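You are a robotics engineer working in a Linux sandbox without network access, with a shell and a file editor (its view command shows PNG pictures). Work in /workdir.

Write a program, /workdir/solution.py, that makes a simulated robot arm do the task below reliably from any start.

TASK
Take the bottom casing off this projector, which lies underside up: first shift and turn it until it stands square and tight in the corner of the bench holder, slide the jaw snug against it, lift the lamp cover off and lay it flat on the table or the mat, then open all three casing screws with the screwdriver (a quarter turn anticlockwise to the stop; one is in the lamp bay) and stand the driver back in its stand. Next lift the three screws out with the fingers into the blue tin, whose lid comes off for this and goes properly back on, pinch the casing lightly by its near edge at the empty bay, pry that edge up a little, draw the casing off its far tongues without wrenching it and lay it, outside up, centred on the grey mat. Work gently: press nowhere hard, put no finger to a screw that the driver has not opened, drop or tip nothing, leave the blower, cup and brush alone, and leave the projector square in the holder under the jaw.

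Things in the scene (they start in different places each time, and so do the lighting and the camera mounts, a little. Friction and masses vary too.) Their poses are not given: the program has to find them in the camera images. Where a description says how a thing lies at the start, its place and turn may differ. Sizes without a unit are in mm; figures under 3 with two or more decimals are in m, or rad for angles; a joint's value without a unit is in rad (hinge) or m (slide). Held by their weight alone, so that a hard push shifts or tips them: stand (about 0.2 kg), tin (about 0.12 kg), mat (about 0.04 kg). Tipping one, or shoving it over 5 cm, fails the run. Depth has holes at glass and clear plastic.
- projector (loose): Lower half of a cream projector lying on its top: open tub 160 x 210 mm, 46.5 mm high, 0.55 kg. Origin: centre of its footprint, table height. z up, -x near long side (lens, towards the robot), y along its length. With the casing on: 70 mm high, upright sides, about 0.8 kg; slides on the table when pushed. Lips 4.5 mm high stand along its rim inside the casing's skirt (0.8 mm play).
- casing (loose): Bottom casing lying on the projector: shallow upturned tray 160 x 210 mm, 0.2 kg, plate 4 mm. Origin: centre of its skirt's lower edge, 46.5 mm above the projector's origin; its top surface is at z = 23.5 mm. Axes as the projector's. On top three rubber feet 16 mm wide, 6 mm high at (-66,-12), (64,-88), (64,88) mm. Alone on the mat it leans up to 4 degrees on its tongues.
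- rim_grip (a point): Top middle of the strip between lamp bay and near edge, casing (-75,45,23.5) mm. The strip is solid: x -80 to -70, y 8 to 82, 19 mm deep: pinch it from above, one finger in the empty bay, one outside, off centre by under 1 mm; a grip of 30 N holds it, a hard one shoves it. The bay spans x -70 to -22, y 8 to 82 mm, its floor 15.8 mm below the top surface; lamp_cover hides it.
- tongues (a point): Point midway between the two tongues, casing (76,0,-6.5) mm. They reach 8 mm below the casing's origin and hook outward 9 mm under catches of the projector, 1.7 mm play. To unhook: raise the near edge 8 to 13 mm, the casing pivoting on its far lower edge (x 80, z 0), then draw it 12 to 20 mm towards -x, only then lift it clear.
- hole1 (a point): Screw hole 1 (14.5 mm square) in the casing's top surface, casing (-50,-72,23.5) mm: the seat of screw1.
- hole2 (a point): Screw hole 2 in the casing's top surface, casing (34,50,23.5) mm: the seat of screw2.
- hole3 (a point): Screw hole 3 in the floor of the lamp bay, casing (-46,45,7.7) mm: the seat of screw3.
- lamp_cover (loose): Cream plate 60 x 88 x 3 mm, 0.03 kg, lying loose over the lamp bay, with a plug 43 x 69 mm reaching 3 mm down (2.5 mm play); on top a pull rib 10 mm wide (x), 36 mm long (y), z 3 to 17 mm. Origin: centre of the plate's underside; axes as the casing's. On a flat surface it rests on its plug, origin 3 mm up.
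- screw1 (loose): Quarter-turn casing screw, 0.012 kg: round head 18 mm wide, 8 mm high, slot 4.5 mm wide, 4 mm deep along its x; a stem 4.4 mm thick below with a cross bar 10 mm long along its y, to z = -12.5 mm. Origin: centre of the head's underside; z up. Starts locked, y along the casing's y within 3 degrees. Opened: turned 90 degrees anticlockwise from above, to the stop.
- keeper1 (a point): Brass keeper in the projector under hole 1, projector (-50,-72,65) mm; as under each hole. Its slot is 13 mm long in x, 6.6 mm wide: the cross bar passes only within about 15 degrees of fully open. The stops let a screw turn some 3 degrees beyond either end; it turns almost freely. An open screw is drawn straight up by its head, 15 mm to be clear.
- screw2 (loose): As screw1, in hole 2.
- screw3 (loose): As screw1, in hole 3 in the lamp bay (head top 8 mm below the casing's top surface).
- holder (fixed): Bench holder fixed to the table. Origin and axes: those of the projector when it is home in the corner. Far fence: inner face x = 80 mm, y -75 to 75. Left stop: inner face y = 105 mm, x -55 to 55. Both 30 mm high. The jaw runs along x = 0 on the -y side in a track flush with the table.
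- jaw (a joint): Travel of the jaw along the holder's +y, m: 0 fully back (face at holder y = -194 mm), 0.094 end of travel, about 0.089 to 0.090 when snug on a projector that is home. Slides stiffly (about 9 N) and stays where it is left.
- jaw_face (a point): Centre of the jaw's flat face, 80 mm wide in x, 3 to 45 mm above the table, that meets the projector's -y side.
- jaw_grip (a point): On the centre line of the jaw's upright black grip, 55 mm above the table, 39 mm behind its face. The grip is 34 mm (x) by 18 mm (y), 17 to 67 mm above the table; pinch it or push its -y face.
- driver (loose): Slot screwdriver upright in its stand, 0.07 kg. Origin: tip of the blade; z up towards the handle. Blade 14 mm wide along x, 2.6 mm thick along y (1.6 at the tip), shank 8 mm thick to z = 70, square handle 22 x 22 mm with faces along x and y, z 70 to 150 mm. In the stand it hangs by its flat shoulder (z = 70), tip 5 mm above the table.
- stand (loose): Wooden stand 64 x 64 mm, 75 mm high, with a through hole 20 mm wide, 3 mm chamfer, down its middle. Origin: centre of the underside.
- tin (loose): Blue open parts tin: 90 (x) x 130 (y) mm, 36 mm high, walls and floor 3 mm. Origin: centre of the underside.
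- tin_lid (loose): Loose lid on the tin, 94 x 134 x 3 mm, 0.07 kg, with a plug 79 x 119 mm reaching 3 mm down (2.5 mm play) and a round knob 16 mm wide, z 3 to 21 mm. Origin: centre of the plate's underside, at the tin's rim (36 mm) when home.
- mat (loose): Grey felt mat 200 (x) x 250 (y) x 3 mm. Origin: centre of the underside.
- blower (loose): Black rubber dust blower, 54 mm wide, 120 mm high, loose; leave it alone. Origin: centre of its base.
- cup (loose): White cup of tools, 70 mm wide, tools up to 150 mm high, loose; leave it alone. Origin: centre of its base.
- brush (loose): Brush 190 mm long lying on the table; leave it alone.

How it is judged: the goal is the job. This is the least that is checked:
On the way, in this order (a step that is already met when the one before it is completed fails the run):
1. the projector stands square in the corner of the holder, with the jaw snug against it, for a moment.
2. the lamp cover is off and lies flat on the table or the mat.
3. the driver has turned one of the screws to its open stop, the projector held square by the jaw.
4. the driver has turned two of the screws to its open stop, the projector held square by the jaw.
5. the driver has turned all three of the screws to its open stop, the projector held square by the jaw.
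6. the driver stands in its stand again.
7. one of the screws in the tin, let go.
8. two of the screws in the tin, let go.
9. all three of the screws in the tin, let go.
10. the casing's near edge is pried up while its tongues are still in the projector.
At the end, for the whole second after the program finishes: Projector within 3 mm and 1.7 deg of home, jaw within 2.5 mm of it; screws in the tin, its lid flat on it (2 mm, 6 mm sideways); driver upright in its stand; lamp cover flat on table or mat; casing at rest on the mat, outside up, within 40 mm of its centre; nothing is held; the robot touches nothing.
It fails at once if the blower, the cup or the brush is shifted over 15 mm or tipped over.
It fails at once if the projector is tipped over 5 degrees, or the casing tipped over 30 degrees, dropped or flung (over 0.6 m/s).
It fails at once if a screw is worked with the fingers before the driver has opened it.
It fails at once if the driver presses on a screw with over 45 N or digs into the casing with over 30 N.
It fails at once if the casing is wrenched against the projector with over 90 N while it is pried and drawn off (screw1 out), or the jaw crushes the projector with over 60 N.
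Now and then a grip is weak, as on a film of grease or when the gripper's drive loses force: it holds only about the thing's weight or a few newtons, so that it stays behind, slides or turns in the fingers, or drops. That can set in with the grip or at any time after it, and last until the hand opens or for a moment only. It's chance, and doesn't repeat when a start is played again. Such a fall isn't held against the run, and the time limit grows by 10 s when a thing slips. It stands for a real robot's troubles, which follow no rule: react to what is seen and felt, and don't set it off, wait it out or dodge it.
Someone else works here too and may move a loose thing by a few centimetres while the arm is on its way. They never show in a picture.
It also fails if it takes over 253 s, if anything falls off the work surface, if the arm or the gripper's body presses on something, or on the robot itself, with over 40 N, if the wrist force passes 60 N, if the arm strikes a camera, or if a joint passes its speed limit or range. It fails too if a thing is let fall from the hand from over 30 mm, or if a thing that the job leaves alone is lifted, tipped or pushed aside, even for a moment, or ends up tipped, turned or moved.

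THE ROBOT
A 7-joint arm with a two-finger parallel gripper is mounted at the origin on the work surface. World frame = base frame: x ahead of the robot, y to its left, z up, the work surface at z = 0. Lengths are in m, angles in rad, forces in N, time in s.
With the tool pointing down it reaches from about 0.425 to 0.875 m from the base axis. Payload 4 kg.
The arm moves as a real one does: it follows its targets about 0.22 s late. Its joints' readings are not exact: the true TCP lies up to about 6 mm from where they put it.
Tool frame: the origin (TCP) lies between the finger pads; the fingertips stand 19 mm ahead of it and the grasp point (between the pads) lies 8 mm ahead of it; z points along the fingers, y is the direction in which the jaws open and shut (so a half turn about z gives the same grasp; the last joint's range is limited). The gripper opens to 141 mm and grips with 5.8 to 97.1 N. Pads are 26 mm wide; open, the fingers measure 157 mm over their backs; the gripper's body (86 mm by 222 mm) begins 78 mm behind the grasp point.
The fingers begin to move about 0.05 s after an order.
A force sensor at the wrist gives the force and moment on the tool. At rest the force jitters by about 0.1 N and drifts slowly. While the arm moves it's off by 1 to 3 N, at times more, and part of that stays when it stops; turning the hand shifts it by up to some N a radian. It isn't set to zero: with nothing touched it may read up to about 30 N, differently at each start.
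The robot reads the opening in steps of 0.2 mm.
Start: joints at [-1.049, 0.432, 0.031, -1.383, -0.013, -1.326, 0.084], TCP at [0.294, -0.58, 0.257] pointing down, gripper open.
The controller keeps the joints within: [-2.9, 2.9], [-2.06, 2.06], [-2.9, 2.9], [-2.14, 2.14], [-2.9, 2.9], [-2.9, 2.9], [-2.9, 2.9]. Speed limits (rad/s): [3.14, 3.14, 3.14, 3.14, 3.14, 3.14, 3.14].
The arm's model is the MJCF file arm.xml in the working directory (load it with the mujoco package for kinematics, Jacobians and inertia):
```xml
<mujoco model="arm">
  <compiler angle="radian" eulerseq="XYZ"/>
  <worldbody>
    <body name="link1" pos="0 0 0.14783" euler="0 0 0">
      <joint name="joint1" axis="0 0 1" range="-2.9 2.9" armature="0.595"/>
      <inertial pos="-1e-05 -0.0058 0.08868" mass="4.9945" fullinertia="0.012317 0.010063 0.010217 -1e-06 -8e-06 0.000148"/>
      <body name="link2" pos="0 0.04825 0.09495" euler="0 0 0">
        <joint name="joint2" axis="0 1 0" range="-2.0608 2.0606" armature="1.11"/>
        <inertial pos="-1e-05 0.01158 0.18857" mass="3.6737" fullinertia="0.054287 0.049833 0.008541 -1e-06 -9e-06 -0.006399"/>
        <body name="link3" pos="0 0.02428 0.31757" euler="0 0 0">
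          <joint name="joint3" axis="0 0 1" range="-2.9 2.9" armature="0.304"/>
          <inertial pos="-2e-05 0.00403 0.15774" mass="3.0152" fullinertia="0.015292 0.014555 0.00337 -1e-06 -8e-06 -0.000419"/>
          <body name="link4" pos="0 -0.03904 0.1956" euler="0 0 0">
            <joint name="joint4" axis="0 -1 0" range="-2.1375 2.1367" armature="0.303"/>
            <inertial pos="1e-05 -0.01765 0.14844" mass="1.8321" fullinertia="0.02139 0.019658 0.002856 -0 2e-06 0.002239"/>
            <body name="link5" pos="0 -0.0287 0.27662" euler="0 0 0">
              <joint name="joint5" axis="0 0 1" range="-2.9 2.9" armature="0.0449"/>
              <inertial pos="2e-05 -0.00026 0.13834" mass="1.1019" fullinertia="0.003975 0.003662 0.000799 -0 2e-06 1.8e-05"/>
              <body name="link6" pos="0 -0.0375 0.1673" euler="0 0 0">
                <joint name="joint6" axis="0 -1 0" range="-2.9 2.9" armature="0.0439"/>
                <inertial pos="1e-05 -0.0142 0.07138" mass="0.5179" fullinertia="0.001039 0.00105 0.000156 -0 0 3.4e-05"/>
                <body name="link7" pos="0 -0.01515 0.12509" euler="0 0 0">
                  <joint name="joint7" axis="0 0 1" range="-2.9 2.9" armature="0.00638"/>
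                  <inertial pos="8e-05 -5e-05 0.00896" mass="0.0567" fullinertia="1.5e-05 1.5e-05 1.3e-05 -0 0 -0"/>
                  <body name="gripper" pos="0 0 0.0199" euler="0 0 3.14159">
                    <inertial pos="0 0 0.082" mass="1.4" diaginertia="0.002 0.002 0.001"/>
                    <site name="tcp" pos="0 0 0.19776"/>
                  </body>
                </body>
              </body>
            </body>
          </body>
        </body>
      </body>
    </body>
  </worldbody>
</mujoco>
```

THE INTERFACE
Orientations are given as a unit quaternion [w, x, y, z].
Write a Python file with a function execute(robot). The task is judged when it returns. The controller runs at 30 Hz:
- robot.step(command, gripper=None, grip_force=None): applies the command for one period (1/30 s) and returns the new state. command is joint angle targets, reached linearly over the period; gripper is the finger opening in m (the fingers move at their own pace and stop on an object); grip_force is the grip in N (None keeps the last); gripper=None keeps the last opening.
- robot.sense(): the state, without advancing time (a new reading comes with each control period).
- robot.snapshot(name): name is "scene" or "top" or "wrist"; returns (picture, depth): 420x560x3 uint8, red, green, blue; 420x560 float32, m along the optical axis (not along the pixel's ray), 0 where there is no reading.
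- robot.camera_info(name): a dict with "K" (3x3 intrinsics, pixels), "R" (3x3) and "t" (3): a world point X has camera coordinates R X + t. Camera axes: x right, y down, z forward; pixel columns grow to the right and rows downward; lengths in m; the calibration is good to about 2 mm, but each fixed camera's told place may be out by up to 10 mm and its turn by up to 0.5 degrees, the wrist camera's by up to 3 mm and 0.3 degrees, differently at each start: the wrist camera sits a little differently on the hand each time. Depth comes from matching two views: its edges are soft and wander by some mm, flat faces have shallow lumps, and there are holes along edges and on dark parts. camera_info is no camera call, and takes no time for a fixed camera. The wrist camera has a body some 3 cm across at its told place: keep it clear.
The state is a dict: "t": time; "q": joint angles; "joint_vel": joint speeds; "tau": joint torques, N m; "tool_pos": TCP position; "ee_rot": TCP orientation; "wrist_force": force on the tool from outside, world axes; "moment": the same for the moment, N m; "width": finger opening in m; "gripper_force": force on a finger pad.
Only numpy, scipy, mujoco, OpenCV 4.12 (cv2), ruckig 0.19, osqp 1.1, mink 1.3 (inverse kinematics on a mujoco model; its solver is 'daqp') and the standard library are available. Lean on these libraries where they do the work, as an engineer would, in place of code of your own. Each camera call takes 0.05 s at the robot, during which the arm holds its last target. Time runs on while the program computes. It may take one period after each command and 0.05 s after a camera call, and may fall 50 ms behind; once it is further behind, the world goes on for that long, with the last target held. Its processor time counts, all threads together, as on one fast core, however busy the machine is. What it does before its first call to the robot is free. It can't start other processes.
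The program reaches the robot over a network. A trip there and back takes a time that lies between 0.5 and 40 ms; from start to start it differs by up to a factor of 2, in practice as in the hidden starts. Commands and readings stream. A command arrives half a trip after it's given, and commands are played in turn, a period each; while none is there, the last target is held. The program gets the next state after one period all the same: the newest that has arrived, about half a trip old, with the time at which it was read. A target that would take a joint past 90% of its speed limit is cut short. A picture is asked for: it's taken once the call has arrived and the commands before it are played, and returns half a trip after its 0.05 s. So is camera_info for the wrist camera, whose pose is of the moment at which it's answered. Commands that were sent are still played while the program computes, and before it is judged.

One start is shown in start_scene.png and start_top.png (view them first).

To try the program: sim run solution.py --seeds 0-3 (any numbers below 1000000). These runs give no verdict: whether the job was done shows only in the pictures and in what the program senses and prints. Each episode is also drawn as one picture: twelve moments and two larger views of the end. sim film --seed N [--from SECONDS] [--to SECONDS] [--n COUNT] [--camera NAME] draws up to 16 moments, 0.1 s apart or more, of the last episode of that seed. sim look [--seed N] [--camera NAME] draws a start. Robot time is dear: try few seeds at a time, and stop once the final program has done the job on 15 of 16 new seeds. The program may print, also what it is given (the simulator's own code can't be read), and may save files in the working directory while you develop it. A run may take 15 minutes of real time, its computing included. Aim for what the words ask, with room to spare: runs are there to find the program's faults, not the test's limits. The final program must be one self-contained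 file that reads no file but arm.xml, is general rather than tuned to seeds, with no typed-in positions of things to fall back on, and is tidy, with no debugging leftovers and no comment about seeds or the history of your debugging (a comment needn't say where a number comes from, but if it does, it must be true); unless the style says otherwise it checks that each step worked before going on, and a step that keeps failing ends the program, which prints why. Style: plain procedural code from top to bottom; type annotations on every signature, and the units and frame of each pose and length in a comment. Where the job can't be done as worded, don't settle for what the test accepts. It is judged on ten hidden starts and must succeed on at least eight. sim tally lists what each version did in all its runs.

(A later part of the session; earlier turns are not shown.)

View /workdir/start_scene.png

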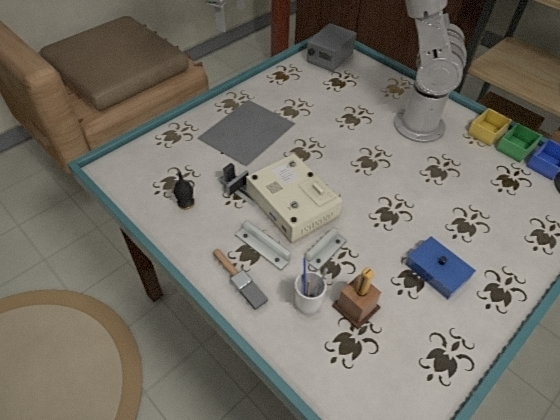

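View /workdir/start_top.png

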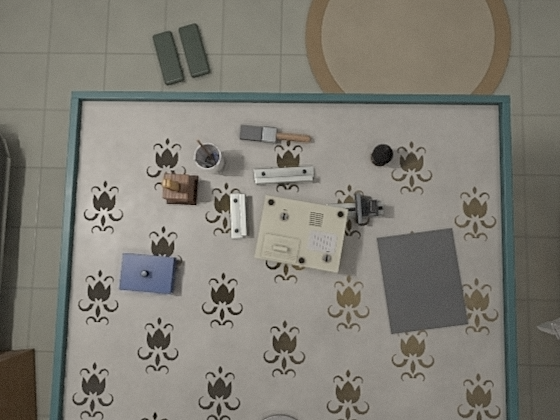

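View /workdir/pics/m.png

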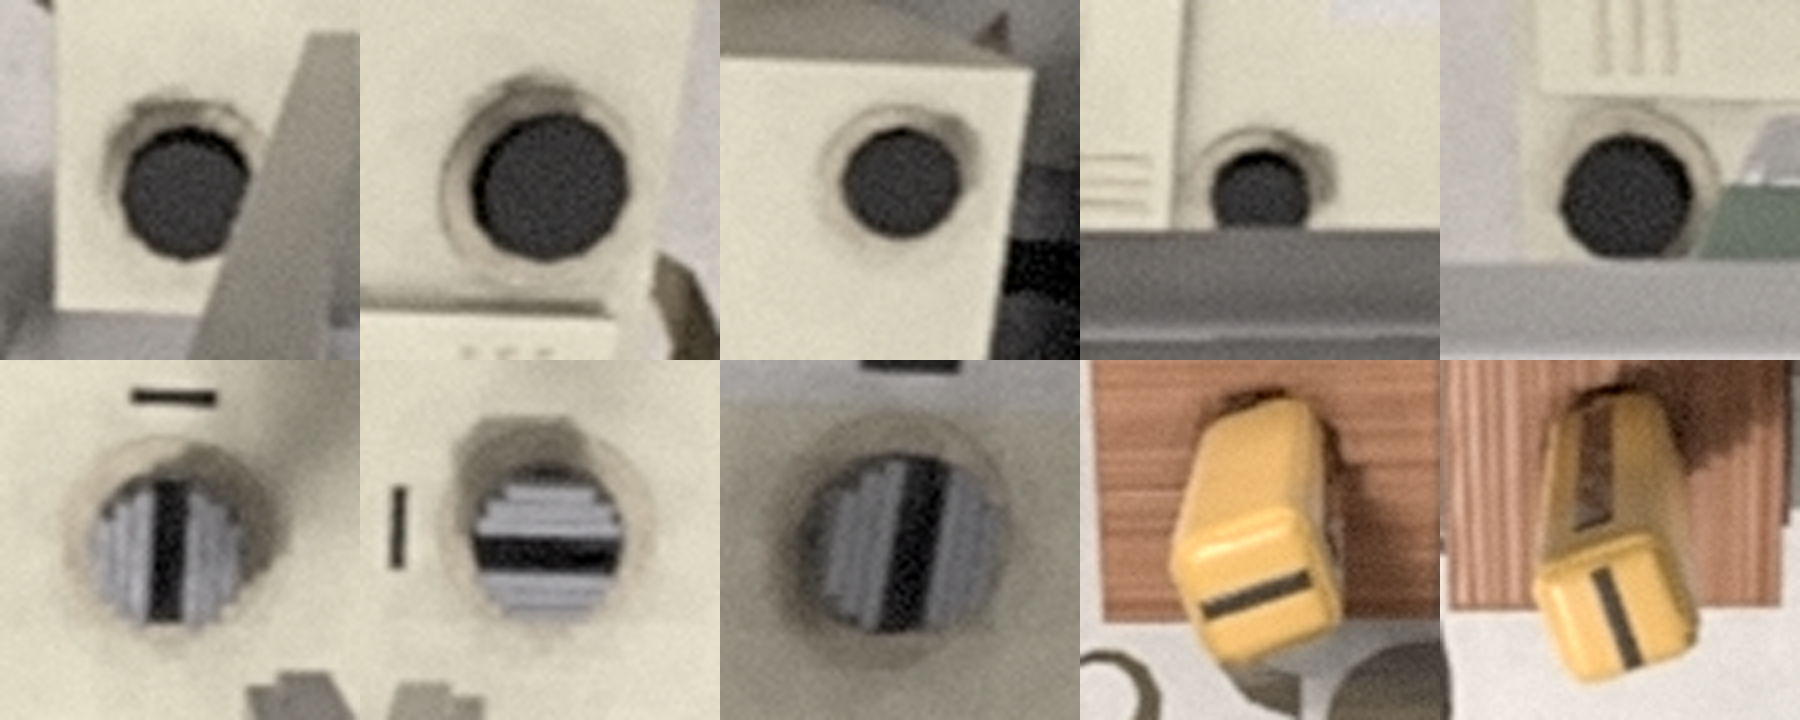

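```bash
cd /workdir; cat > solution.py <<'E'
"""Take the bottom casing off a projector.

Lengths are in m, angles in rad, forces in N, times in s.

A pose is an array [x, y, z, yaw, tilt_x, tilt_y] in the world (robot base) frame: a turn by yaw
about z, then a tilt by the rotation vector (tilt_x, tilt_y, 0). Things have the frames of the
task's description. The hand frame has its origin midway between the fingertips, z towards the
wrist, x towards the wrist camera and y along the jaws' travel.
"""
from collections import deque
from collections.abc import Callable
from dataclasses import dataclass, field
from typing import Any

import cv2
import mink
import mujoco
import numpy as np
import ruckig
from scipy.optimize import least_squares
from scipy.spatial import KDTree
from scipy.spatial.transform import Rotation

Array = np.ndarray

# The robot.
PERIOD = 1 / 30  # s
TIP_TO_TCP = 0.019  # m along the hand's z
TIP_TO_WRIST = 0.362  # m along the hand's z, to the axis of joint 6
SHOULDER_HEIGHT = 0.243  # m, world z of the axis of joint 2
LEAST_SPAN = 0.480  # m from shoulder to wrist with the elbow nearly folded
HAND_TO_TOOL = Rotation.from_euler("x", np.pi)
PAD_HALF_WIDTH = 0.013  # m along the hand's x
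FULL_OPENING = 0.140  # m
BODY = (-0.043, 0.043, -0.111, 0.111, 0.089)  # m, hand frame: x range, y range, lowest z
FAST, BRISK, SLOW, CREEP = 0.45, 0.12, 0.04, 0.008  # m/s
BUMP = 20.0  # N, a change of wrist force that halts a free move
QUARTER = np.pi / 2

# The casing; m, casing frame unless noted.
CASING_Z = 0.0465  # world z of the casing's origin on the projector
CASING_TOP = 0.0235
FEET = np.array([[-0.066, -0.012], [0.064, -0.088], [0.064, 0.088]])
FOOT_RISE = 0.0043  # middle of a foot's black part above the top surface
SEATS = np.array([[-0.050, -0.072, 0.0235], [0.034, 0.050, 0.0235], [-0.046, 0.045, 0.0077]])
RIB_TOP = (-0.046, 0.045, 0.0405)
RIM_GRIP = (-0.075, 0.045, 0.0235)
FAR_EDGE = (0.080, 0.0, 0.0)
HEAD_HEIGHT, SLOT_DEPTH = 0.008, 0.004  # m, of a screw

# The driver; m above its tip.
DRIVER_TOP, DRIVER_GRIP = 0.150, 0.100


class Fault(Exception):
    """A step did not have the effect that it should."""


@dataclass
class Arm:
    """The robot, its inverse kinematics and its wrist camera's calibration."""

    robot: Any
    joints: mink.Configuration
    tasks: list[mink.Task]
    limits: list[mink.Limit]
    state: dict[str, Any]
    target: Array  # commanded hand pose
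    lens: Array  # wrist camera's intrinsics, pixels
    eye: Array  # wrist camera's place, m, hand frame
    gaze: Array  # rotation matrix from camera axes to hand axes
    loads: deque = field(default_factory=lambda: deque(maxlen=4))  # latest wrist forces and moments


@dataclass
class View:
    """One picture, with its depth turned into points. All in m, world frame."""

    rgb: Array
    points: Array  # per pixel, NaN where there is no reading
    height: Array  # per pixel above the table, NaN without a reading and on the hand
    lens: Array
    eye: Array
    gaze: Array  # rotation matrix from camera axes to world axes
    hand: Array  # pose of the hand


@dataclass
class Bench:
    """What is known of the scene."""

    table: Array  # points of bare table, m, world x and y
    poses: dict[str, Array] = field(default_factory=dict)  # last seen pose of each thing
    solids: dict[str, Array] = field(default_factory=dict)  # top points of obstacles, m, world


# ------------------------------------------------------------------------------------ geometry

def pose_of(x: float, y: float, z: float, yaw: float = 0.0) -> Array:
    """An upright pose."""
    return np.array([x, y, z, yaw, 0.0, 0.0])


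def rotation(pose: Array) -> Rotation:
    return Rotation.from_rotvec([pose[4], pose[5], 0.0]) * Rotation.from_rotvec([0.0, 0.0, pose[3]])


def nearest_turn(angle: float, wanted: float, symmetry: float = 2 * np.pi) -> float:
    """The angle, give or take multiples of symmetry, that is closest to the wanted one."""
    return angle - symmetry * round((angle - wanted) / symmetry)


def tilt_of(axis: Array) -> Array:
    """The tilt (tilt_x, tilt_y) that takes the world's z to the given world direction."""
    lean = np.hypot(axis[0], axis[1])
    return np.array([-axis[1], axis[0]]) * np.arctan2(lean, axis[2]) / max(lean, 1e-12)


def to_pose(place: Array, turn: Rotation, yaw_near: float) -> Array:
    """The pose with this world place and rotation whose yaw is closest to yaw_near."""
    tilt = tilt_of(turn.as_matrix()[:, 2])
    yaw = (Rotation.from_rotvec([*tilt, 0.0]).inv() * turn).as_rotvec()[2]
    return np.array([*place, nearest_turn(yaw, yaw_near), *tilt])


def at(frame: Array, x: float = 0.0, y: float = 0.0, z: float = 0.0, turn: float = 0.0) -> Array:
    """The pose at (x, y, z) of a frame, turned about the frame's z."""
    return frame + np.array([*rotation(frame).apply([x, y, z]), turn, 0.0, 0.0])


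def raised(pose: Array, rise: float) -> Array:
    """The pose moved along the world's z."""
    return pose + pose_of(0.0, 0.0, rise)


def local(frame: Array, points: Array) -> Array:
    """World points in a frame's own coordinates."""
    return (points - frame[:3]) @ rotation(frame).as_matrix()


def apart(one: Array, other: Array) -> float:
    """Horizontal distance between two poses or world points."""
    return float(np.linalg.norm(one[:2] - other[:2]))


def swung(pose: Array, pivot: Array, angle: float) -> Array:
    """The pose swung about the y axis of the pivot frame."""
    swing = Rotation.from_rotvec(rotation(pivot).apply([0.0, angle, 0.0]))
    return to_pose(pivot[:3] + swing.apply(pose[:3] - pivot[:3]), swing * rotation(pose), pose[3])


def require(condition: bool, complaint: str) -> None:
    if not condition:
        raise Fault(complaint)


# -------------------------------------------------------------------------------------- motion

def hand_pose(state: dict[str, Any], yaw_near: float) -> Array:
    turn = Rotation.from_quat(state["ee_rot"], scalar_first=True) * HAND_TO_TOOL
    return to_pose(state["tool_pos"] - turn.apply([0.0, 0.0, TIP_TO_TCP]), turn, yaw_near)


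def measured(arm: Arm) -> Array:
    """Where the joints' readings put the hand."""
    return hand_pose(arm.state, arm.target[3])


def connect(robot: Any) -> Arm:
    model = mujoco.MjModel.from_xml_path("arm.xml")
    joints = mink.Configuration(model)
    follow = mink.FrameTask("tcp", "site", position_cost=1.0, orientation_cost=0.5)
    elbow_up = mink.PostureTask(model, cost=np.array([0, 0, 0.05, 0, 0, 0, 0]))
    limits = [mink.ConfigurationLimit(model, min_distance_from_limits=0.015)]
    camera, state = robot.camera_info("wrist"), robot.sense()
    joints.update(state["q"])
    elbow_up.set_target(state["q"])
    hand = hand_pose(state, 0.0)
    eye = local(hand, -camera["R"].T @ camera["t"])
    gaze = rotation(hand).as_matrix().T @ camera["R"].T
    return Arm(robot, joints, [follow, elbow_up], limits, state, hand, np.array(camera["K"]), eye, gaze)


def step(arm: Arm, pose: Array, opening: float | None = None, grip: float | None = None) -> None:
    """Command a hand pose for one period."""
    turn = rotation(pose)
    tcp = pose[:3] + turn.apply([0.0, 0.0, TIP_TO_TCP])
    tool = mink.SO3.from_matrix((turn * HAND_TO_TOOL).as_matrix())
    arm.tasks[0].set_target(mink.SE3.from_rotation_and_translation(tool, tcp))
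    for _ in range(2):
        change = mink.solve_ik(arm.joints, arm.tasks, 1.0, "daqp", 1e-9, limits=arm.limits)
        arm.joints.integrate_inplace(change, 1.0)
    arm.target = pose.copy()
    arm.state = arm.robot.step(arm.joints.q.copy(), opening, grip)
    arm.loads.append(np.r_[arm.state["wrist_force"], arm.state["moment"]])


def pause(arm: Arm, seconds: float) -> None:
    for _ in range(round(seconds / PERIOD)):
        step(arm, arm.target)


def load(arm: Arm) -> Array:
    """Wrist force (N) and moment (N m) in world axes, smoothed and not set to zero."""
    return np.mean(arm.loads, axis=0)


def arrived(arm: Arm, tolerance: float) -> bool:
    lag = measured(arm) - arm.target
    return max(np.linalg.norm(lag[:3]), 0.1 * np.linalg.norm(lag[3:])) < tolerance


def settle(arm: Arm, tolerance: float = 0.0005) -> None:
    """Wait for the arm to catch up with its target."""
    for _ in range(30):
        step(arm, arm.target)
        if arrived(arm, tolerance):
            return


def move(arm: Arm, goal: Array, speed: float, halt: Callable[[], bool]) -> bool:
    """Move the hand in a straight line; True if halted, in which case it stays where it is."""
    start, way = arm.target, goal - arm.target
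    length = max(np.linalg.norm(way[:3]), 0.22 * abs(way[3]), 0.6 * np.linalg.norm(way[4:]), 1e-6)
    request, profile = ruckig.InputParameter(1), ruckig.Trajectory(1)
    request.current_position, request.target_position = [0.0], [length]
    request.max_velocity, request.max_acceleration, request.max_jerk = [speed], [1.3], [12.0]
    ruckig.Ruckig(1).calculate(request, profile)
    for time in np.arange(PERIOD, profile.duration + PERIOD, PERIOD):
        step(arm, start + way * profile.at_time(min(time, profile.duration))[0][0] / length)
        if halt():
            step(arm, np.where(np.arange(6) < 4, measured(arm), arm.target))
            return True
    return False


def go(arm: Arm, goal: Array, speed: float = FAST, limit: float = BUMP) -> None:
    """Move the hand in a straight line on which it should meet nothing."""
    before = arm.state["wrist_force"]
    bumped = move(arm, goal, speed, lambda: np.linalg.norm(arm.state["wrist_force"] - before) > limit)
    require(not bumped, "the hand met something on its way")


def press(arm: Arm, goal: Array, force: float, speed: float = CREEP, rest: Array | None = None) -> bool:
    """Move towards the goal until the hand is resisted with the force; True if it was.

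    rest is the wrist load with nothing touched, by default the present one.
    """
    rest = load(arm) if rest is None else rest
    heading = (goal - arm.target)[:3] / np.linalg.norm((goal - arm.target)[:3])

    def resisted() -> bool:
        return (rest[:3] - arm.state["wrist_force"]) @ heading > force

    if move(arm, goal, speed, resisted):
        return True
    for _ in range(12):
        if move(arm, goal, speed, resisted):
            return True
        if arrived(arm, 0.0003):
            break
    return False


def set_fingers(arm: Arm, opening: float, wait: bool = False) -> None:
    step(arm, arm.target, opening)
    for _ in range(40 * wait):
        if abs(arm.state["width"] - opening) < 0.002:
            return
        step(arm, arm.target)


def holds(arm: Arm, width: float) -> bool:
    """Whether the fingers stand on something of this width."""
    return abs(arm.state["width"] - width) < 0.003


def pinch(arm: Arm, width: float, grip: float, name: str) -> None:
    """Close the fingers on a thing of the given width, giving way sideways to where it stands."""
    settle(arm)
    rest = load(arm)
    step(arm, arm.target, 0.0, grip)
    widths = deque([np.inf], maxlen=5)
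    while len(widths) < widths.maxlen or np.ptp(widths) > 0.0003:
        step(arm, arm.target)
        widths.append(arm.state["width"])
    require(holds(arm, width), f"the fingers missed the {name}")
    for _ in range(20):
        sideways = rotation(arm.target).inv().apply(arm.state["wrist_force"] - rest[:3])[1]
        if abs(sideways) < 1.5:
            break
        step(arm, at(arm.target, y=np.clip(sideways, -8.0, 8.0) * 1.5e-5))


def set_down(arm: Arm, pose: Array) -> None:
    """Lower what is held until it rests, which is expected with the hand at the pose."""
    go(arm, raised(pose, 0.015))
    if not press(arm, raised(pose, 0.003), 6.0, SLOW):
        press(arm, raised(pose, -0.004), 2.5)


def let_go(arm: Arm, opening: float, rise: float) -> None:
    set_fingers(arm, opening, wait=True)
    go(arm, raised(arm.target, rise))


# ----------------------------------------------------------------------------------- clearance

def note(bench: Bench, name: str, pose: Array, size: tuple[float, float, float]) -> None:
    """Remember a thing's pose, and count it as an obstacle: a box of that size on the table."""
    xs, ys = (np.linspace(-side / 2, side / 2, int(side / 0.01) + 2) for side in size[:2])
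    grid = np.array([(x, y, size[2]) for x in xs for y in ys])
    bench.poses[name] = pose
    bench.solids[name] = Rotation.from_rotvec([0.0, 0.0, pose[3]]).apply(grid) + [*pose[:2], 0.0]


def gaps(points: Array, pose: Array, box: tuple[float, ...]) -> Array:
    """Horizontal distance of world points from a box (x range, y range) in the pose's frame."""
    inside = local(pose_of(*pose[:4]), points)[:, :2]
    beyond = np.maximum(np.array([box[0], box[2]]) - inside, inside - np.array([box[1], box[3]]))
    return np.linalg.norm(np.maximum(beyond, 0.0), axis=1)


def travel(arm: Arm, bench: Bench, goal: Array, cargo: tuple[float, ...] | None = None) -> None:
    """Go to the goal, no higher than it takes to pass over everything.

    cargo is the box round what is held: m, hand frame, x range, y range and lowest z.
    """
    points = np.vstack(list(bench.solids.values()))
    reach = arm.state["width"] / 2 + 0.012
    fingers = (-PAD_HALF_WIDTH, PAD_HALF_WIDTH, -reach, reach, 0.0)
    cruise = 0.0
    for pose in np.linspace(arm.target, goal, 12):
        for box in filter(None, (BODY, fingers, cargo)):
            under = points[gaps(points, pose, box) < 0.025, 2]
            cruise = max(cruise, under.max(initial=0.0) - box[4] + 0.012)
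    if cruise > arm.target[2]:
        go(arm, raised(arm.target, cruise - arm.target[2]))
    go(arm, raised(goal, max(cruise - goal[2], 0.0)))
    if cruise > goal[2]:
        go(arm, goal)


def body_room(bench: Bench, pose: Array) -> float:
    """Horizontal room round the gripper's body with the hand at the pose, up to 0.05 m."""
    points = np.vstack(list(bench.solids.values()))
    return gaps(points[points[:, 2] > pose[2] + BODY[4] - 0.01], pose, BODY).min(initial=0.05)


def roomiest(bench: Bench, pose: Array, turns: Array) -> Array:
    """The hand pose, turned by the first of the turns that leaves the most room round the body."""
    return max((at(pose, turn=turn) for turn in turns), key=lambda option: body_room(bench, option))


def free_spot(bench: Bench, near: Array, radius: float) -> Array:
    """The hand pose on bare table, closest to a hand pose, where a thing of this radius can lie."""
    spots = bench.table[(abs(np.linalg.norm(bench.table, axis=1) - 0.60) < 0.11) & (bench.table[:, 0] > 0.2)]
    room, _ = KDTree(np.vstack(list(bench.solids.values()))[:, :2]).query(spots)
    for spot in sorted(spots[room > radius + 0.04], key=lambda spot: apart(spot, near)):
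        if body_room(bench, pose_of(*spot, 0.0, near[3])) >= 0.05:
            return pose_of(*spot, 0.0, near[3])
    raise Fault("there is no free place on the table")


# -------------------------------------------------------------------------------------- vision

def fit_plane(points: Array) -> Array:
    """(a, b, c) of the plane z = a x + b y + c through most of the points."""
    points = points[:: len(points) // 2000 + 1].astype(float)
    terms = np.c_[points[:, :2], np.ones(len(points))]
    plane = np.array([0.0, 0.0, np.median(points[:, 2])])
    for _ in range(4):
        errors = abs(terms @ plane - points[:, 2])
        close = errors <= 2.5 * np.median(errors) + 1e-4
        plane = np.linalg.lstsq(terms[close], points[close, 2])[0]
    return plane


def grown(mask: Array, pixels: int) -> Array:
    return cv2.dilate(mask.astype(np.uint8), np.ones((2 * pixels + 1,) * 2, np.uint8)) > 0


def unproject(depth: Array, lens: Array, eye: Array, gaze: Array) -> Array:
    """Per pixel points in the frame that the camera's eye and gaze are given in."""
    depth = cv2.medianBlur(depth, 3)
    depth[depth == 0] = np.nan
    rows, columns = np.indices(depth.shape, np.float32)
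    scaled = np.dstack([columns * depth, rows * depth, depth])
    return cv2.transform(scaled, np.c_[gaze @ np.linalg.inv(lens), eye])


def above_table(points: Array, usable: Array, spread: float) -> Array:
    """Height of the points over the table, which is seen within spread of z = 0."""
    table = points[::3, ::3][usable[::3, ::3] & (abs(points[::3, ::3, 2]) < spread)]
    plane = fit_plane(table) if len(table) > 1500 else np.zeros(3)
    height = points[..., 2] - points[..., 0] * plane[0] - points[..., 1] * plane[1] - plane[2]
    return np.where(usable, height, np.nan)


def look(arm: Arm) -> View:
    """A picture from the wrist, once the arm is still."""
    settle(arm)
    rgb, depth = arm.robot.snapshot("wrist")
    hand = hand_pose(arm.robot.sense(), arm.target[3])
    turn = rotation(hand).as_matrix()
    eye, gaze = hand[:3] + turn @ arm.eye, turn @ arm.gaze
    points = unproject(depth, arm.lens, eye, gaze)
    on_hand = grown(points[..., 2] > hand[2] - 0.003, 4)
    return View(rgb, points, above_table(points, ~on_hand, 0.012), arm.lens, eye, gaze, hand)


def look_down(arm: Arm) -> View:
    """A picture from the top camera, levelled so that the table lies at z = 0."""
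    rgb, depth = arm.robot.snapshot("top")
    camera = arm.robot.camera_info("top")
    eye, gaze = -camera["R"].T @ camera["t"], camera["R"].T
    points = unproject(depth, camera["K"], eye, gaze)
    plane = fit_plane(points[abs(points[..., 2]) < 0.025])
    gaze = Rotation.from_rotvec([-plane[1], plane[0], 0.0]).as_matrix() @ gaze
    eye = eye - [0.0, 0.0, plane @ [*eye[:2], 1.0]]
    points = unproject(depth, camera["K"], eye, gaze)
    return View(rgb, points, points[..., 2], camera["K"], eye, gaze, measured(arm))


def on_plane(view: View, pixels: Array, z: float) -> Array:
    """World points at height z seen at the pixels (column, row)."""
    rays = np.c_[pixels, np.ones(len(pixels))] @ (view.gaze @ np.linalg.inv(view.lens)).T
    return view.eye + rays * (z - view.eye[2]) / rays[:, 2:]


def to_pixels(view: View, points: Array) -> Array:
    """Pixels (column, row) at which world points are seen."""
    seen = (points - view.eye) @ view.gaze @ view.lens.T
    return seen[..., :2] / seen[..., 2:]


def within(view: View, centre: Array, radius: float) -> Array:
    """Mask of the pixels whose points lie within a horizontal distance of a world point."""
    return np.hypot(view.points[..., 0] - centre[0], view.points[..., 1] - centre[1]) < radius


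def blobs(mask: Array, thickness: int = 3, least: int = 30) -> list[Array]:
    """Masks of the connected parts, largest first, without what is thinner than so many pixels."""
    brush = cv2.getStructuringElement(cv2.MORPH_ELLIPSE, (thickness, thickness))
    solid = cv2.morphologyEx(mask.astype(np.uint8), cv2.MORPH_OPEN, brush)
    _, labels, stats, _ = cv2.connectedComponentsWithStats(solid)
    order = 1 + np.argsort(-stats[1:, cv2.CC_STAT_AREA])
    return [labels == label for label in order[:25] if stats[label, cv2.CC_STAT_AREA] >= least]


def outline(view: View, blob: Array, z: float) -> Array:
    """World points along the edge of a blob that lies flat at height z."""
    contours, _ = cv2.findContours(blob.astype(np.uint8), cv2.RETR_EXTERNAL, cv2.CHAIN_APPROX_NONE)
    return on_plane(view, np.vstack(contours)[:, 0], z)


def fit_rectangle(edge: Array) -> tuple[Array, Array]:
    """Pose and size (x, y; x the shorter) of the rectangle along which the world points lie."""
    centre, size, degrees = cv2.minAreaRect(edge[:, :2].astype(np.float32))
    edge = edge[:: len(edge) // 300 + 1]

    def misfit(guess: Array) -> Array:
        return (abs(local(pose_of(*guess[:2], 0.0, guess[2]), edge)[:, :2]) - guess[3:] / 2).max(axis=1)

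    fit = least_squares(misfit, [*centre, np.radians(degrees), *size], loss="cauchy", f_scale=0.001,
                        x_scale=[1, 1, 20, 1, 1], max_nfev=15).x
    yaw = nearest_turn(fit[2] + QUARTER * (fit[3] > fit[4]), 0.0, np.pi)
    return pose_of(*fit[:2], np.median(edge[:, 2]), yaw), np.sort(fit[3:])


def find_face(view: View, mask: Array, size: tuple[float, float], slack: float, name: str) -> Array:
    """Pose of the level rectangle in the mask that has this size, give or take the slack."""
    for blob in blobs(mask):
        z = np.nanmedian(view.points[blob, 2])
        edge = outline(view, blob, z)
        if np.all(abs(np.sort(cv2.minAreaRect(edge[:, :2].astype(np.float32))[1]) - size) < slack):
            return fit_rectangle(edge)[0]
    raise Fault(f"the {name} is not to be seen")


def find_bar(view: View, near: Array, length: float, width: float) -> Array:
    """Pose of the black bar (along x) on a brighter face, within 3 mm of a world point on it."""
    pitch = 0.0002
    light = np.log(view.rgb.max(axis=2).astype(np.float32) + 10.0)
    along, across = np.meshgrid(np.linspace(-0.4, 0.4, 17) * length, np.arange(-40, 41) * pitch)
    distance = abs(np.arange(-25, 26) * pitch)
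    dark, bright = distance < 0.4 * width, abs(distance - width / 2 - 0.0014) < 0.0009
    template = bright / bright.sum() - dark / dark.sum()
    grid = np.dstack([along, across, 0 * along])

    def contrast(yaw: float) -> Array:
        points = near[:3] + grid @ Rotation.from_rotvec([0.0, 0.0, yaw]).as_matrix().T
        patch = cv2.remap(light, to_pixels(view, points).astype(np.float32), None, cv2.INTER_LINEAR)
        return np.correlate(patch.mean(axis=1), template, "valid")

    def peak(places: Array, values: Array) -> float:
        return np.average(places, weights=np.maximum(values - 0.9 * values.max(), 0.0) + 1e-12)

    rough = max(np.radians(np.arange(-90, 90, 6)), key=lambda yaw: contrast(yaw).max())
    yaws = rough + np.radians(np.arange(-18, 19, 1.5))
    yaw = peak(yaws, np.array([contrast(yaw).max() for yaw in yaws]))
    scores = contrast(yaw)
    require(scores.max() > 0.25, "no slot or stripe is to be seen")
    return at(pose_of(*near[:3], yaw), y=peak(np.arange(-15, 16) * pitch, scores))


def blue(view: View) -> Array:
    red, green, blue_part = cv2.split(view.rgb.astype(np.float32))
    return (blue_part > 1.2 * red + 5) & (blue_part > 1.12 * green)


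def orange(view: View) -> Array:
    red, _, blue_part = cv2.split(view.rgb.astype(np.float32))
    return red > 1.45 * blue_part + 5


def find_feet(view: View) -> Array:
    """World points of the black discs of a foot's size that stand on something raised."""
    light = view.rgb.max(axis=2)
    backdrop = cv2.morphologyEx(light, cv2.MORPH_CLOSE, np.ones((51, 51), np.uint8))
    feet = []
    for blob in blobs(light < 0.55 * backdrop.astype(np.float32), 7, 80):
        ring = grown(blob, 9) & ~grown(blob, 4)
        heights = view.height[ring]
        if np.isnan(heights).mean() > 0.25 or np.nanmedian(heights) < 0.02:
            continue
        edge = outline(view, blob, np.nanmedian(view.points[ring, 2]) + FOOT_RISE)
        rows, columns = np.nonzero(blob)
        centre = on_plane(view, np.array([[columns.mean(), rows.mean()]]), edge[0, 2])[0]
        radii = np.linalg.norm(edge - centre, axis=1)
        if abs(radii.mean() - 0.0078) < 0.001 and radii.std() < 0.0006:
            feet.append(centre)
    return np.array(feet).reshape(-1, 3)


def match_feet(view: View, yaw_near: float) -> tuple[Array, Array]:
    """The feet that are seen, as casing points (x, y) and as world points."""
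    seen, best = find_feet(view), (np.zeros((0, 2)), np.zeros((0, 3)))
    for one, other in ((1, 2), (0, 2), (0, 1)):
        span = FEET[other] - FEET[one]
        for first in seen:
            for second in seen:
                yaw = np.angle(complex(*(second - first)[:2]) / complex(*span))
                if (abs(np.linalg.norm(second - first) - np.linalg.norm(span)) < 0.004
                        and abs(nearest_turn(yaw, yaw_near) - yaw_near) < 0.6):
                    frame = at(pose_of(*first, yaw), *-FEET[one])
                    misses, which = KDTree(local(frame, seen)[:, :2]).query(FEET)
                    if (misses < 0.006).sum() > len(best[0]):
                        best = FEET[misses < 0.006], seen[which[misses < 0.006]]
    require(len(best[0]) >= 2, "the casing's feet are not to be seen")
    return best


def find_casing(view: View, yaw_near: float) -> Array:
    """Pose of the casing, from its feet and the slope of its top."""
    model, seen = match_feet(view, yaw_near)
    top = within(view, seen.mean(axis=0), 0.12) & (abs(view.points[..., 2] - seen[:, 2].mean()) < 0.02)
    plane = fit_plane(view.points[top & np.isfinite(view.height)])
    tilt = tilt_of(np.array([-plane[0], -plane[1], 1.0]))
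    flat = Rotation.from_rotvec([*tilt, 0.0]).inv().apply(seen - seen.mean(axis=0))
    yaw = np.angle(np.vdot((model - model.mean(axis=0)) @ [1, 1j], flat[:, :2] @ [1, 1j]))
    middle = np.array([*seen.mean(axis=0), yaw, *tilt])
    return at(middle, *-model.mean(axis=0), -CASING_TOP - FOOT_RISE)


def upright(pose: Array) -> Array:
    return pose_of(*pose[:4])


def find_holder(view: View) -> Array:
    """Pose of the holder, from the tops of its fence and stop, bars 14 mm thick."""
    tops = abs(view.height - 0.030) < 0.003
    fence = find_face(view, tops, (0.014, 0.150), 0.008, "holder's fence")
    stop = find_face(view, tops, (0.014, 0.110), 0.008, "holder's stop")
    holder = at(fence, -0.087, 0.0, -0.030)
    require(apart(at(holder, y=0.112), stop) < 0.005, "the holder's fence and stop do not agree")
    return at(holder, y=local(holder, stop[:3])[1] - 0.112)


def find_mat(view: View) -> Array:
    """Pose of the mat: a large, low patch that is darker than the table."""
    light = cv2.GaussianBlur(view.rgb.astype(np.float32), (0, 0), 1.0)
    low = abs(view.height - 0.002) < 0.008
    shade = light / np.median(light[low][::7], axis=0)
    coolness = shade[..., 2] / shade[..., 0]
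    for blob in blobs(low & (shade[..., 0] < 0.85) & (coolness > 1.05), 7, 2000):
        pose, size = fit_rectangle(outline(view, blob, 0.003))
        if np.all(abs(size - (0.200, 0.250)) < 0.02):
            return pose
    raise Fault("the mat is not to be seen")


def find_bump(view: View, near: Array, size: tuple[float, float], name: str) -> Array:
    """Pose of the top of the rib or knob of this size that stands out closest to a world point."""
    height = np.nan_to_num(view.height, nan=0.0).astype(np.float32)
    rise = cv2.morphologyEx(height, cv2.MORPH_TOPHAT, np.ones((45, 45), np.uint8))
    found = []
    for blob in blobs((rise > 0.008) & (rise < 0.03)):
        z = np.nanpercentile(view.points[blob, 2], 75)
        edge = outline(view, blob & (view.points[..., 2] > z - 0.002), z)
        if np.all(abs(np.sort(cv2.minAreaRect(edge[:, :2].astype(np.float32))[1]) - size) < 0.004):
            found.append(fit_rectangle(edge)[0])
    require(len(found) > 0, f"the {name} is not to be seen")
    return min(found, key=lambda pose: apart(pose, near))


def find_screw(view: View, seat: Array) -> Array:
    """Pose of the top of the screw that sits on a seat (a pose), x along its slot."""
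    around = within(view, seat, 0.018) & np.isfinite(view.height)
    require(around.sum() > 300, "a screw's seat is hidden")
    z = np.percentile(view.points[around, 2], 35) + HEAD_HEIGHT
    head = around & (abs(view.points[..., 2] - z) < 0.0025)
    require(head.sum() > 150, "a screw is not on its seat")
    centre, _ = cv2.minEnclosingCircle(outline(view, sum(blobs(head)) > 0, z)[:, :2].astype(np.float32))
    return find_bar(view, np.array([*centre, z]), 0.018, 0.0045)


def find_driver(view: View) -> Array:
    """Pose of the driver's top; the stripe on it runs along the blade."""
    top = find_face(view, (abs(view.height - 0.155) < 0.004) & grown(orange(view), 6), (0.020, 0.020), 0.006,
                    "driver's handle")
    return find_bar(view, top, 0.018, 0.003)


def find_stand(view: View) -> Array:
    """Pose of the stand's top."""
    return find_face(view, (abs(view.height - 0.075) < 0.003) & orange(view), (0.064, 0.064), 0.008, "stand")


def find_lid(view: View, near: Array) -> Array:
    """Pose of the lid's top face, level with the foot of its knob."""
    knob = find_bump(view, near, (0.016, 0.016), "lid's knob")
    face = blue(view) & within(view, knob, 0.04)
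    require(face.sum() > 500, "the lid is not to be seen")
    plane = fit_plane(view.points[face])
    flush = abs(view.points[..., 2] - view.points[..., :2] @ plane[:2] - plane[2]) < 0.0015
    lid = find_face(view, flush & within(view, knob, 0.09), (0.094, 0.134), 0.008, "lid")
    return np.array([*knob[:2], plane @ [*knob[:2], 1.0], lid[3], *tilt_of(np.array([*-plane[:2], 1.0]))])


def find_tin(view: View, near: Array) -> Array:
    """Pose of the middle of the open tin's rim."""
    rim = (abs(view.height - 0.033) < 0.005) & blue(view) & within(view, near, 0.14)
    require(rim.sum() > 500, "the tin is not to be seen")
    tin, size = fit_rectangle(view.points[rim])
    require(np.all(abs(size - (0.087, 0.127)) < 0.006), "the tin is only partly to be seen")
    return raised(tin, 0.036 - np.median(view.height[rim]))


# --------------------------------------------------------------------------------------- steps

def survey(arm: Arm) -> Bench:
    """Find everything roughly with the top camera."""
    view = look_down(arm)
    height = np.where(within(view, np.zeros(2), 0.25), np.nan, view.height)
    bench = Bench(view.points[::4, ::4][abs(height[::4, ::4]) < 0.004][:, :2])
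    casing = find_face(view, abs(height - 0.075) < 0.02, (0.160, 0.210), 0.025, "projector")
    note(bench, "projector", raised(casing, -CASING_TOP), (0.160, 0.210, 0.088))
    lid = find_face(view, blue(view) & (height > 0.025), (0.094, 0.134), 0.025, "tin")
    note(bench, "tin", lid, (0.094, 0.134, 0.057))
    stand = find_face(view, orange(view) & (height > 0.06) | grown(orange(view), 2) & (height > 0.1),
                      (0.07, 0.07), 0.03, "stand")
    note(bench, "stand", stand, (0.080, 0.080, 0.155))
    note(bench, "mat", find_mat(view), (0.200, 0.250, 0.003))
    rest = view.points[(height > 0.010) & (height < 0.2)]
    rest = rest[KDTree(np.vstack([bench.solids[name] for name in ("projector", "tin", "stand")])[:, :2])
                .query(rest[:, :2])[0] > 0.015]
    rest[rest[:, 2] > 0.085, 2] = 0.150  # thin tips of tall things escape the depth picture
    bench.solids["rest"] = rest[::2]
    return bench


def calibrate(arm: Arm, bench: Bench) -> None:
    """Find how the wrist camera really sits on the hand.

    A point that seems to move when the hand turns half round shows the camera's sideways error,
    at two distances also its squint. The feet's spacing gives the focal length, a touch the height.
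    """
    def see_foot(view: View, foot: Array) -> Array:
        feet = [point for point in find_feet(view) if apart(point, foot) < 0.015]
        require(len(feet) == 1, "the projector moved during the calibration")
        return feet[0]

    set_fingers(arm, FULL_OPENING)
    travel(arm, bench, at(bench.poses["projector"], z=0.20, turn=-QUARTER))
    casing = upright(find_casing(look(arm), bench.poses["projector"][3]))
    note(bench, "projector", casing, (0.160, 0.210, 0.088))
    foot = at(casing, *FEET[2], CASING_TOP)
    set_fingers(arm, 0.07)
    views = []
    for rise, turn in ((0.14, -QUARTER), (0.035, -QUARTER), (0.035, QUARTER), (0.14, QUARTER)):
        go(arm, at(foot, z=rise, turn=turn))
        views.append(look(arm))
        if len(views) == 3:
            seen_z = see_foot(views[2], foot)[2] - FOOT_RISE
            go(arm, raised(arm.target, seen_z + 0.006 - arm.target[2]), BRISK)
            settle(arm, 0.001)
            require(press(arm, raised(arm.target, -0.012), 2.5), "the fingers did not find the casing's top")
            too_high = seen_z - measured(arm)[2]
    errors = np.array([(local(one.hand, see_foot(one, foot)) + local(other.hand, see_foot(other, foot))) / 2
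                       for one, other in ((views[0], views[3]), (views[1], views[2]))])
    require(np.linalg.norm(errors[:, :2], axis=1).max() < 0.008, "the projector moved during the calibration")
    slope = (errors[0] - errors[1]) / (errors[0] - errors[1])[2]
    squint = Rotation.from_rotvec([slope[1], -slope[0], 0.0])
    arm.eye = squint.apply(arm.eye - errors[1]) + [0.0, 0.0, errors[1, 2] - too_high]
    arm.gaze = squint.as_matrix() @ arm.gaze
    set_fingers(arm, FULL_OPENING)
    go(arm, at(casing, z=0.21))
    model, seen = match_feet(look(arm), casing[3])
    zoom = np.linalg.norm(seen[:, :2].std(axis=0)) / np.linalg.norm(model.std(axis=0))
    arm.lens = arm.lens @ np.diag([zoom, zoom, 1.0])
    print("calib", errors * 1e3, too_high, zoom, len(model))


def leaning(pose: Array) -> Array:
    """The hand pose, with the wrist leant outwards if the elbow cannot fold far enough for it."""
    radius = np.linalg.norm(pose[:2])
    least = np.sqrt(max(LEAST_SPAN**2 - (pose[2] + TIP_TO_WRIST - SHOULDER_HEIGHT) ** 2, 0.0))
    lean = max(least - radius, 0.0) / TIP_TO_WRIST
    return np.array([*pose[:4], -pose[1] / radius * lean, pose[0] / radius * lean])


def shove(arm: Arm, bench: Bench, start: Array, end: Array, force: float) -> None:
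    """Come down at the start and push with the fingers' edges to a stop expected at the end."""
    travel(arm, bench, leaning(raised(start, 0.10 - start[2])))
    go(arm, leaning(start), BRISK, 8.0)
    settle(arm, 0.002)
    rest = load(arm)
    if not press(arm, leaning(at(end, x=-0.006)), force, SLOW, rest):
        press(arm, leaning(at(end, x=0.010)), force, CREEP, rest)
    print("shove", local(end, measured(arm)[:3]) * 1e3)
    pause(arm, 0.2)
    go(arm, at(arm.target, x=-0.006), BRISK, 40.0)
    go(arm, leaning(raised(arm.target, 0.10 - arm.target[2])))


def seat_projector(arm: Arm, bench: Bench) -> None:
    """Push the projector against the fence, then along it against the stop, until it is home."""
    set_fingers(arm, FULL_OPENING)
    travel(arm, bench, at(bench.poses["projector"], 0.04, 0.04, 0.23))
    view = look(arm)
    holder, lookout = find_holder(view), arm.target
    bench.poses["holder"] = holder
    for _ in range(4):
        casing = upright(find_casing(view, holder[3]))
        note(bench, "projector", casing, (0.160, 0.210, 0.088))
        x, y, _ = local(holder, casing[:3])
        skew = casing[3] - holder[3]
        print("seat", x * 1e3, y * 1e3, np.degrees(skew))
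        to_fence, to_stop = x < -0.0013 or abs(skew) > 0.012, y < -0.0013
        if not to_fence and not to_stop:
            return
        if to_fence:
            behind = x - 0.080 / np.cos(skew) - 0.080 * abs(np.tan(skew)) - PAD_HALF_WIDTH - 0.008
            shove(arm, bench, at(holder, behind, y, 0.035), at(holder, -0.080 - PAD_HALF_WIDTH, y, 0.035), 12.0)
            note(bench, "projector", at(holder, y=y, z=CASING_Z), (0.160, 0.210, 0.088))
        if to_stop:
            behind = y - 0.105 - 0.06 * abs(skew) - PAD_HALF_WIDTH - 0.008
            set_fingers(arm, 0.104)
            shove(arm, bench, at(holder, -0.001, behind, 0.035, QUARTER),
                  at(holder, 0.0, -0.105 - PAD_HALF_WIDTH, 0.035, QUARTER), 12.0)
        set_fingers(arm, FULL_OPENING)
        go(arm, lookout)
        view = look(arm)
    raise Fault("the projector will not go into the corner")


def close_jaw(arm: Arm, bench: Bench) -> None:
    """Push the jaw by the back of its grip, 48 mm behind its face, until it meets the projector."""
    holder = bench.poses["holder"]
    back = 0.048 + PAD_HALF_WIDTH
    snug = at(holder, 0.0, -0.105 - back, 0.045, QUARTER)
    set_fingers(arm, 0.004)
    shove(arm, bench, at(holder, 0.0, -0.194 - back - 0.008, 0.045, QUARTER), snug, 22.0)


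def remove_cover(arm: Arm, bench: Bench) -> None:
    """Lift the lamp cover by its rib and lay it on bare table."""
    set_fingers(arm, 0.04)
    travel(arm, bench, at(bench.poses["projector"], *RIB_TOP[:2], RIB_TOP[2] + 0.035, QUARTER))
    rib = find_bump(look(arm), arm.target, (0.010, 0.036), "lamp cover's rib")
    grasp = at(rib, z=-0.012, turn=QUARTER)
    go(arm, grasp, BRISK, 8.0)
    pinch(arm, 0.010, 20.0, "lamp cover's rib")
    go(arm, raised(grasp, 0.015), BRISK)
    spot = free_spot(bench, grasp, 0.054)
    travel(arm, bench, raised(spot, 0.025), (-0.044, 0.044, -0.030, 0.030, -0.008))
    set_down(arm, raised(spot, 0.008))
    print("cover down", measured(arm)[2])
    let_go(arm, 0.04, 0.05)
    view = look(arm)
    rib = find_bump(view, arm.target, (0.010, 0.036), "lamp cover's rib")
    note(bench, "cover", rib, (0.060, 0.088, 0.020))
    print("cover", rib)


def take_driver(arm: Arm, bench: Bench) -> None:
    set_fingers(arm, 0.06)
    travel(arm, bench, pose_of(*bench.poses["stand"][:2], 0.205))
    top = find_driver(look(arm))
    go(arm, raised(top, 0.02))
    top = find_driver(look(arm))
    note(bench, "stand", top, (0.080, 0.080, 0.075))
    grasp = raised(top, DRIVER_GRIP - DRIVER_TOP)
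    go(arm, grasp, BRISK, 8.0)
    pinch(arm, 0.022, 40.0, "driver")
    look(arm)
    go(arm, raised(arm.target, 0.085), 0.2, 10.0)
    look(arm)


def open_screw(arm: Arm, bench: Bench, index: int) -> None:
    seat = at(bench.poses["projector"], *SEATS[index])
    cargo = (-0.011, 0.011, -0.011, 0.011, -DRIVER_GRIP)
    travel(arm, bench, at(seat, x=-0.016, z=HEAD_HEIGHT + 0.014 + DRIVER_GRIP), cargo)
    screw = find_screw(look(arm), seat)
    print("screw", index, local(seat, screw[:3]) * 1e3, np.degrees(screw[3] - seat[3]))
    home = raised(screw, DRIVER_GRIP - SLOT_DEPTH)
    go(arm, raised(home, 0.007), BRISK)
    settle(arm)
    press(arm, raised(home, -0.004), 2.5)
    print("depth", (measured(arm) - home)[2] * 1e3)
    go(arm, raised(arm.target, 0.0005))
    go(arm, at(arm.target, turn=1.4), 0.35)
    settle(arm, 0.003)
    rest = load(arm)
    stopped = move(arm, at(arm.target, turn=0.65), 0.07, lambda: rest[5] - arm.state["moment"][2] > 0.12)
    print("turn", stopped, np.degrees(arm.target[3] - seat[3]))
    go(arm, at(arm.target, turn=-0.08))
    go(arm, raised(arm.target, 0.018), BRISK)
    go(arm, at(arm.target, x=-0.016))
    screw = find_screw(look(arm), seat)
    print("after", local(seat, screw[:3]) * 1e3, np.degrees(screw[3] - seat[3]))


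def return_driver(arm: Arm, bench: Bench) -> None:
    cargo = (-0.011, 0.011, -0.011, 0.011, -DRIVER_GRIP)
    last = bench.poses["stand"]
    travel(arm, bench, at(pose_of(*last[:2], 0.092 + DRIVER_GRIP, last[3]), x=-0.05), cargo)
    stand = find_stand(look(arm))
    home = pose_of(*stand[:2], stand[2] - 0.070 + DRIVER_GRIP, last[3])
    go(arm, raised(home, 0.078))
    settle(arm, 0.001)
    require(not press(arm, raised(home, 0.055), 4.0, SLOW), "the blade missed the stand's hole")
    set_down(arm, home)
    print("driver down", (measured(arm) - home)[2])
    let_go(arm, 0.06, 0.07)
    top = find_driver(look(arm))
    print("driver", top - stand)
    note(bench, "stand", top, (0.080, 0.080, 0.155))


def take_lid(arm: Arm, bench: Bench, near: Array, yaw: float) -> Array:
    set_fingers(arm, 0.10)
    travel(arm, bench, pose_of(*near[:2], near[2] + 0.09, yaw))
    lid = find_lid(look(arm), near)
    set_fingers(arm, 0.045)
    grasp = pose_of(*lid[:2], lid[2] + 0.003, yaw)
    go(arm, raised(grasp, 0.025))
    go(arm, grasp, BRISK, 8.0)
    pinch(arm, 0.016, 30.0, "lid's knob")
    go(arm, raised(arm.target, 0.012), BRISK)
    return lid


def remove_lid(arm: Arm, bench: Bench) -> None:
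    tin = bench.poses["tin"]
    yaw = roomiest(bench, pose_of(*tin[:2], 0.01, tin[3]), np.radians([0, 15, -15, 30, -30, 90, -90]))[3]
    lid = take_lid(arm, bench, tin, yaw)
    note(bench, "tin", lid, (0.094, 0.134, 0.036))
    spot = free_spot(bench, arm.target, 0.082)
    travel(arm, bench, raised(spot, 0.025), (-0.07, 0.07, -0.07, 0.07, -0.009))
    set_down(arm, raised(spot, 0.009))
    print("lid down", measured(arm)[2])
    note(bench, "lid", pose_of(*spot[:2], 0.006, lid[3]), (0.094, 0.134, 0.024))
    let_go(arm, 0.045, 0.03)


def store_screw(arm: Arm, bench: Bench, index: int) -> None:
    seat = at(bench.poses["projector"], *SEATS[index])
    set_fingers(arm, 0.036)
    travel(arm, bench, at(seat, z=0.035))
    screw = find_screw(look(arm), seat)
    print("pick", index, local(seat, screw[:3]) * 1e3, np.degrees(screw[3] - seat[3]))
    grasp = pose_of(*screw[:2], screw[2] - HEAD_HEIGHT + 0.001, seat[3])
    go(arm, grasp, BRISK, 8.0)
    pinch(arm, 0.018, 20.0, "screw")
    require(not press(arm, raised(arm.target, 0.016), 5.0, SLOW), "the screw is caught in its keeper")
    tin = bench.poses["tin"]
    yaw = roomiest(bench, pose_of(*tin[:2], 0.01, tin[3]), np.radians([0, 15, -15, 30, -30, 90, -90]))[3]
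    travel(arm, bench, pose_of(*tin[:2], 0.11, yaw), (-0.01, 0.01, -0.01, 0.01, -0.014))
    tin = find_tin(look(arm), tin)
    note(bench, "tin", tin, (0.094, 0.134, 0.036))
    spot = pose_of(*at(tin, y=0.028 * (index - 1))[:2], tin[2] - 0.033 + 0.0135, yaw)
    go(arm, raised(spot, 0.045))
    set_down(arm, spot)
    print("screw down", (measured(arm) - spot)[2])
    let_go(arm, 0.034, 0.04)


def replace_lid(arm: Arm, bench: Bench) -> None:
    tin, yaw = bench.poses["tin"], arm.target[3]
    set_fingers(arm, 0.10)
    travel(arm, bench, pose_of(*tin[:2], 0.11, yaw))
    tin = find_tin(look(arm), tin)
    lid = take_lid(arm, bench, bench.poses["lid"], yaw)
    del bench.solids["lid"]
    home = pose_of(*tin[:2], tin[2] + 0.006, yaw + nearest_turn(tin[3] - lid[3], 0.0, np.pi))
    travel(arm, bench, raised(home, 0.016), (-0.07, 0.07, -0.07, 0.07, -0.009))
    look(arm)
    set_down(arm, home)
    print("lid on", (measured(arm) - home)[2])
    let_go(arm, 0.10, 0.085)
    lid = find_lid(look(arm), tin)
    print("lid", local(tin, lid[:3]) * 1e3, np.degrees(lid[3:] - tin[3:]))
    note(bench, "tin", tin, (0.094, 0.134, 0.057))


def remove_casing(arm: Arm, bench: Bench) -> None:
    set_fingers(arm, FULL_OPENING)
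    travel(arm, bench, at(bench.poses["projector"], -0.02, 0.01, 0.19, -QUARTER))
    casing = upright(find_casing(look(arm), bench.poses["projector"][3]))
    set_fingers(arm, 0.03)
    go(arm, at(casing, *RIM_GRIP[:2], RIM_GRIP[2] + 0.03, -QUARTER))
    view = look(arm)
    foot = min(find_feet(view), key=lambda point: apart(point, at(casing, *FEET[0])))
    shift = foot - at(casing, *FEET[0], CASING_TOP + FOOT_RISE)[:3]
    print("shift", shift * 1e3)
    casing = casing + pose_of(*shift)
    grasp = at(casing, *RIM_GRIP[:2], RIM_GRIP[2] - 0.0135, -QUARTER)
    go(arm, grasp, BRISK, 8.0)
    pinch(arm, 0.010, 30.0, "casing's rim")
    look(arm)
    go(arm, swung(arm.target, at(casing, *FAR_EDGE), 0.068), SLOW, 25.0)
    look(arm)
    go(arm, arm.target + at(casing, x=-0.016) - casing, 0.02, 25.0)
    look(arm)
    go(arm, raised(arm.target, 0.045), 0.06, 15.0)
    look(arm)
    note(bench, "projector", bench.poses["projector"], (0.160, 0.210, 0.055))
    mat = find_mat(look_down(arm))
    rests = swung(raised(mat, 0.008), at(mat, x=0.080), -0.05)
    home = at(rests, *RIM_GRIP[:2], RIM_GRIP[2] - 0.0135, -QUARTER)
    travel(arm, bench, raised(home, 0.03), (-0.060, 0.150, -0.005, 0.155, -0.025))
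    set_down(arm, home)
    print("casing down", (measured(arm) - home)[2])
    let_go(arm, 0.03, 0.04)
    set_fingers(arm, FULL_OPENING)
    go(arm, at(mat, z=0.27))
    view = look(arm)
    print("casing", find_casing(view, mat[3]) - mat)


def execute(robot: Any) -> None:
    arm = connect(robot)
    try:
        bench = survey(arm)
        calibrate(arm, bench)
        seat_projector(arm, bench)
        close_jaw(arm, bench)
        remove_cover(arm, bench)
        take_driver(arm, bench)
        for index in (1, 2, 0):
            open_screw(arm, bench, index)
        return_driver(arm, bench)
        remove_lid(arm, bench)
        for index in (1, 2, 0):
            store_screw(arm, bench, index)
        replace_lid(arm, bench)
        remove_casing(arm, bench)
    except Fault as fault:
        print(f"Stopped: {fault}.")
E
cat > dev/wrap.py <<'E'


# ---- dev wrapper
import pickle as _pk, sys as _sys, traceback as _tb, time as _time, builtins as _b
np.set_printoptions(precision=4, suppress=True, linewidth=170)
_LOG, _VIEWS, _TXT, _ARM = [], [], [], []
_real_execute, _real_step, _real_look, _real_down, _real_connect = execute, step, look, look_down, connect
def _stack():
    f=_sys._getframe(2);out=[]
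    while f and len(out)<6: out.append(f.f_code.co_name);f=f.f_back
    return out
def connect(robot):
    a=_real_connect(robot);_ARM.append(a);return a
def print(*a):
    s=(f"[{_ARM[0].state['t']:.1f}] " if _ARM else '')+' '.join(f'{x:.4f}' if isinstance(x,(float,np.floating)) else str(x).replace('\n',' ') for x in a);_TXT.append(s);_b.print(s)
_HOOK=[]
def step(arm,pose,opening=None,grip=None):
    for h in _HOOK: opening,grip=h(arm,opening,grip,_stack())
    _real_step(arm,pose,opening,grip);_LOG.append(dict(arm.state,cmd=pose.copy(),fn=_stack()))
def _keep(v,arm,st):
    _VIEWS.append(dict(t=arm.state['t'],fn=st,rgb=v.rgb,points=v.points,height=v.height.astype(np.float32),lens=v.lens,eye=v.eye,gaze=v.gaze,hand=v.hand));return v
def look(arm,*a): return _keep(_real_look(arm,*a),arm,_stack())
def look_down(arm,*a): return _keep(_real_down(arm,*a),arm,_stack())
def execute(robot):
    try: _real_execute(robot)
    except Exception: print(_tb.format_exc())
    print('end')
    _pk.dump((_LOG,_VIEWS,_TXT),open(f'/workdir/data/run_{_time.time_ns()}.pkl','wb'))
E
cat > dev/go.sh <<'E'
#!/bin/bash
# usage: go.sh "seeds" [extra.py]
cd /workdir; cat solution.py dev/wrap.py $2 > dev/run.py
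for s in $1; do sim run dev/run.py --seeds $s; f=$(ls -t data/run_*.pkl 2>/dev/null| head -1); [ -n "$f" ] && mv $f data/s$s.pkl; done
E
chmod +x dev/go.sh
cat > dev/t_top.py <<'E'
import sys,glob,pickle,time;sys.path.insert(0,'/workdir');import os;os.chdir('/workdir')
from solution import *
np.set_printoptions(precision=3,suppress=True,linewidth=170)
class R:
    def __init__(s,o): s.o=o
    def snapshot(s,n): return s.o[n][0]
    def camera_info(s,n): return s.o['top'][1]
    def sense(s): return s.o['s']
for f in sorted(glob.glob('data/top_*.pkl')):
    a=connect(R(pickle.load(open(f,'rb'))));t=time.time()
    try:
        b=survey(a);print(round(time.time()-t,2),*[v[:4] for v in b.poses.values()],len(b.solids['rest']),free_spot(b,at(b.poses['projector'],-0.02,0.07,0,1.57),0.054)[:2],free_spot(b,b.poses['tin'],0.082)[:2])
    except Fault as e: print(e)
E
python dev/t_top.py; df -h /workdir | tail -1
```

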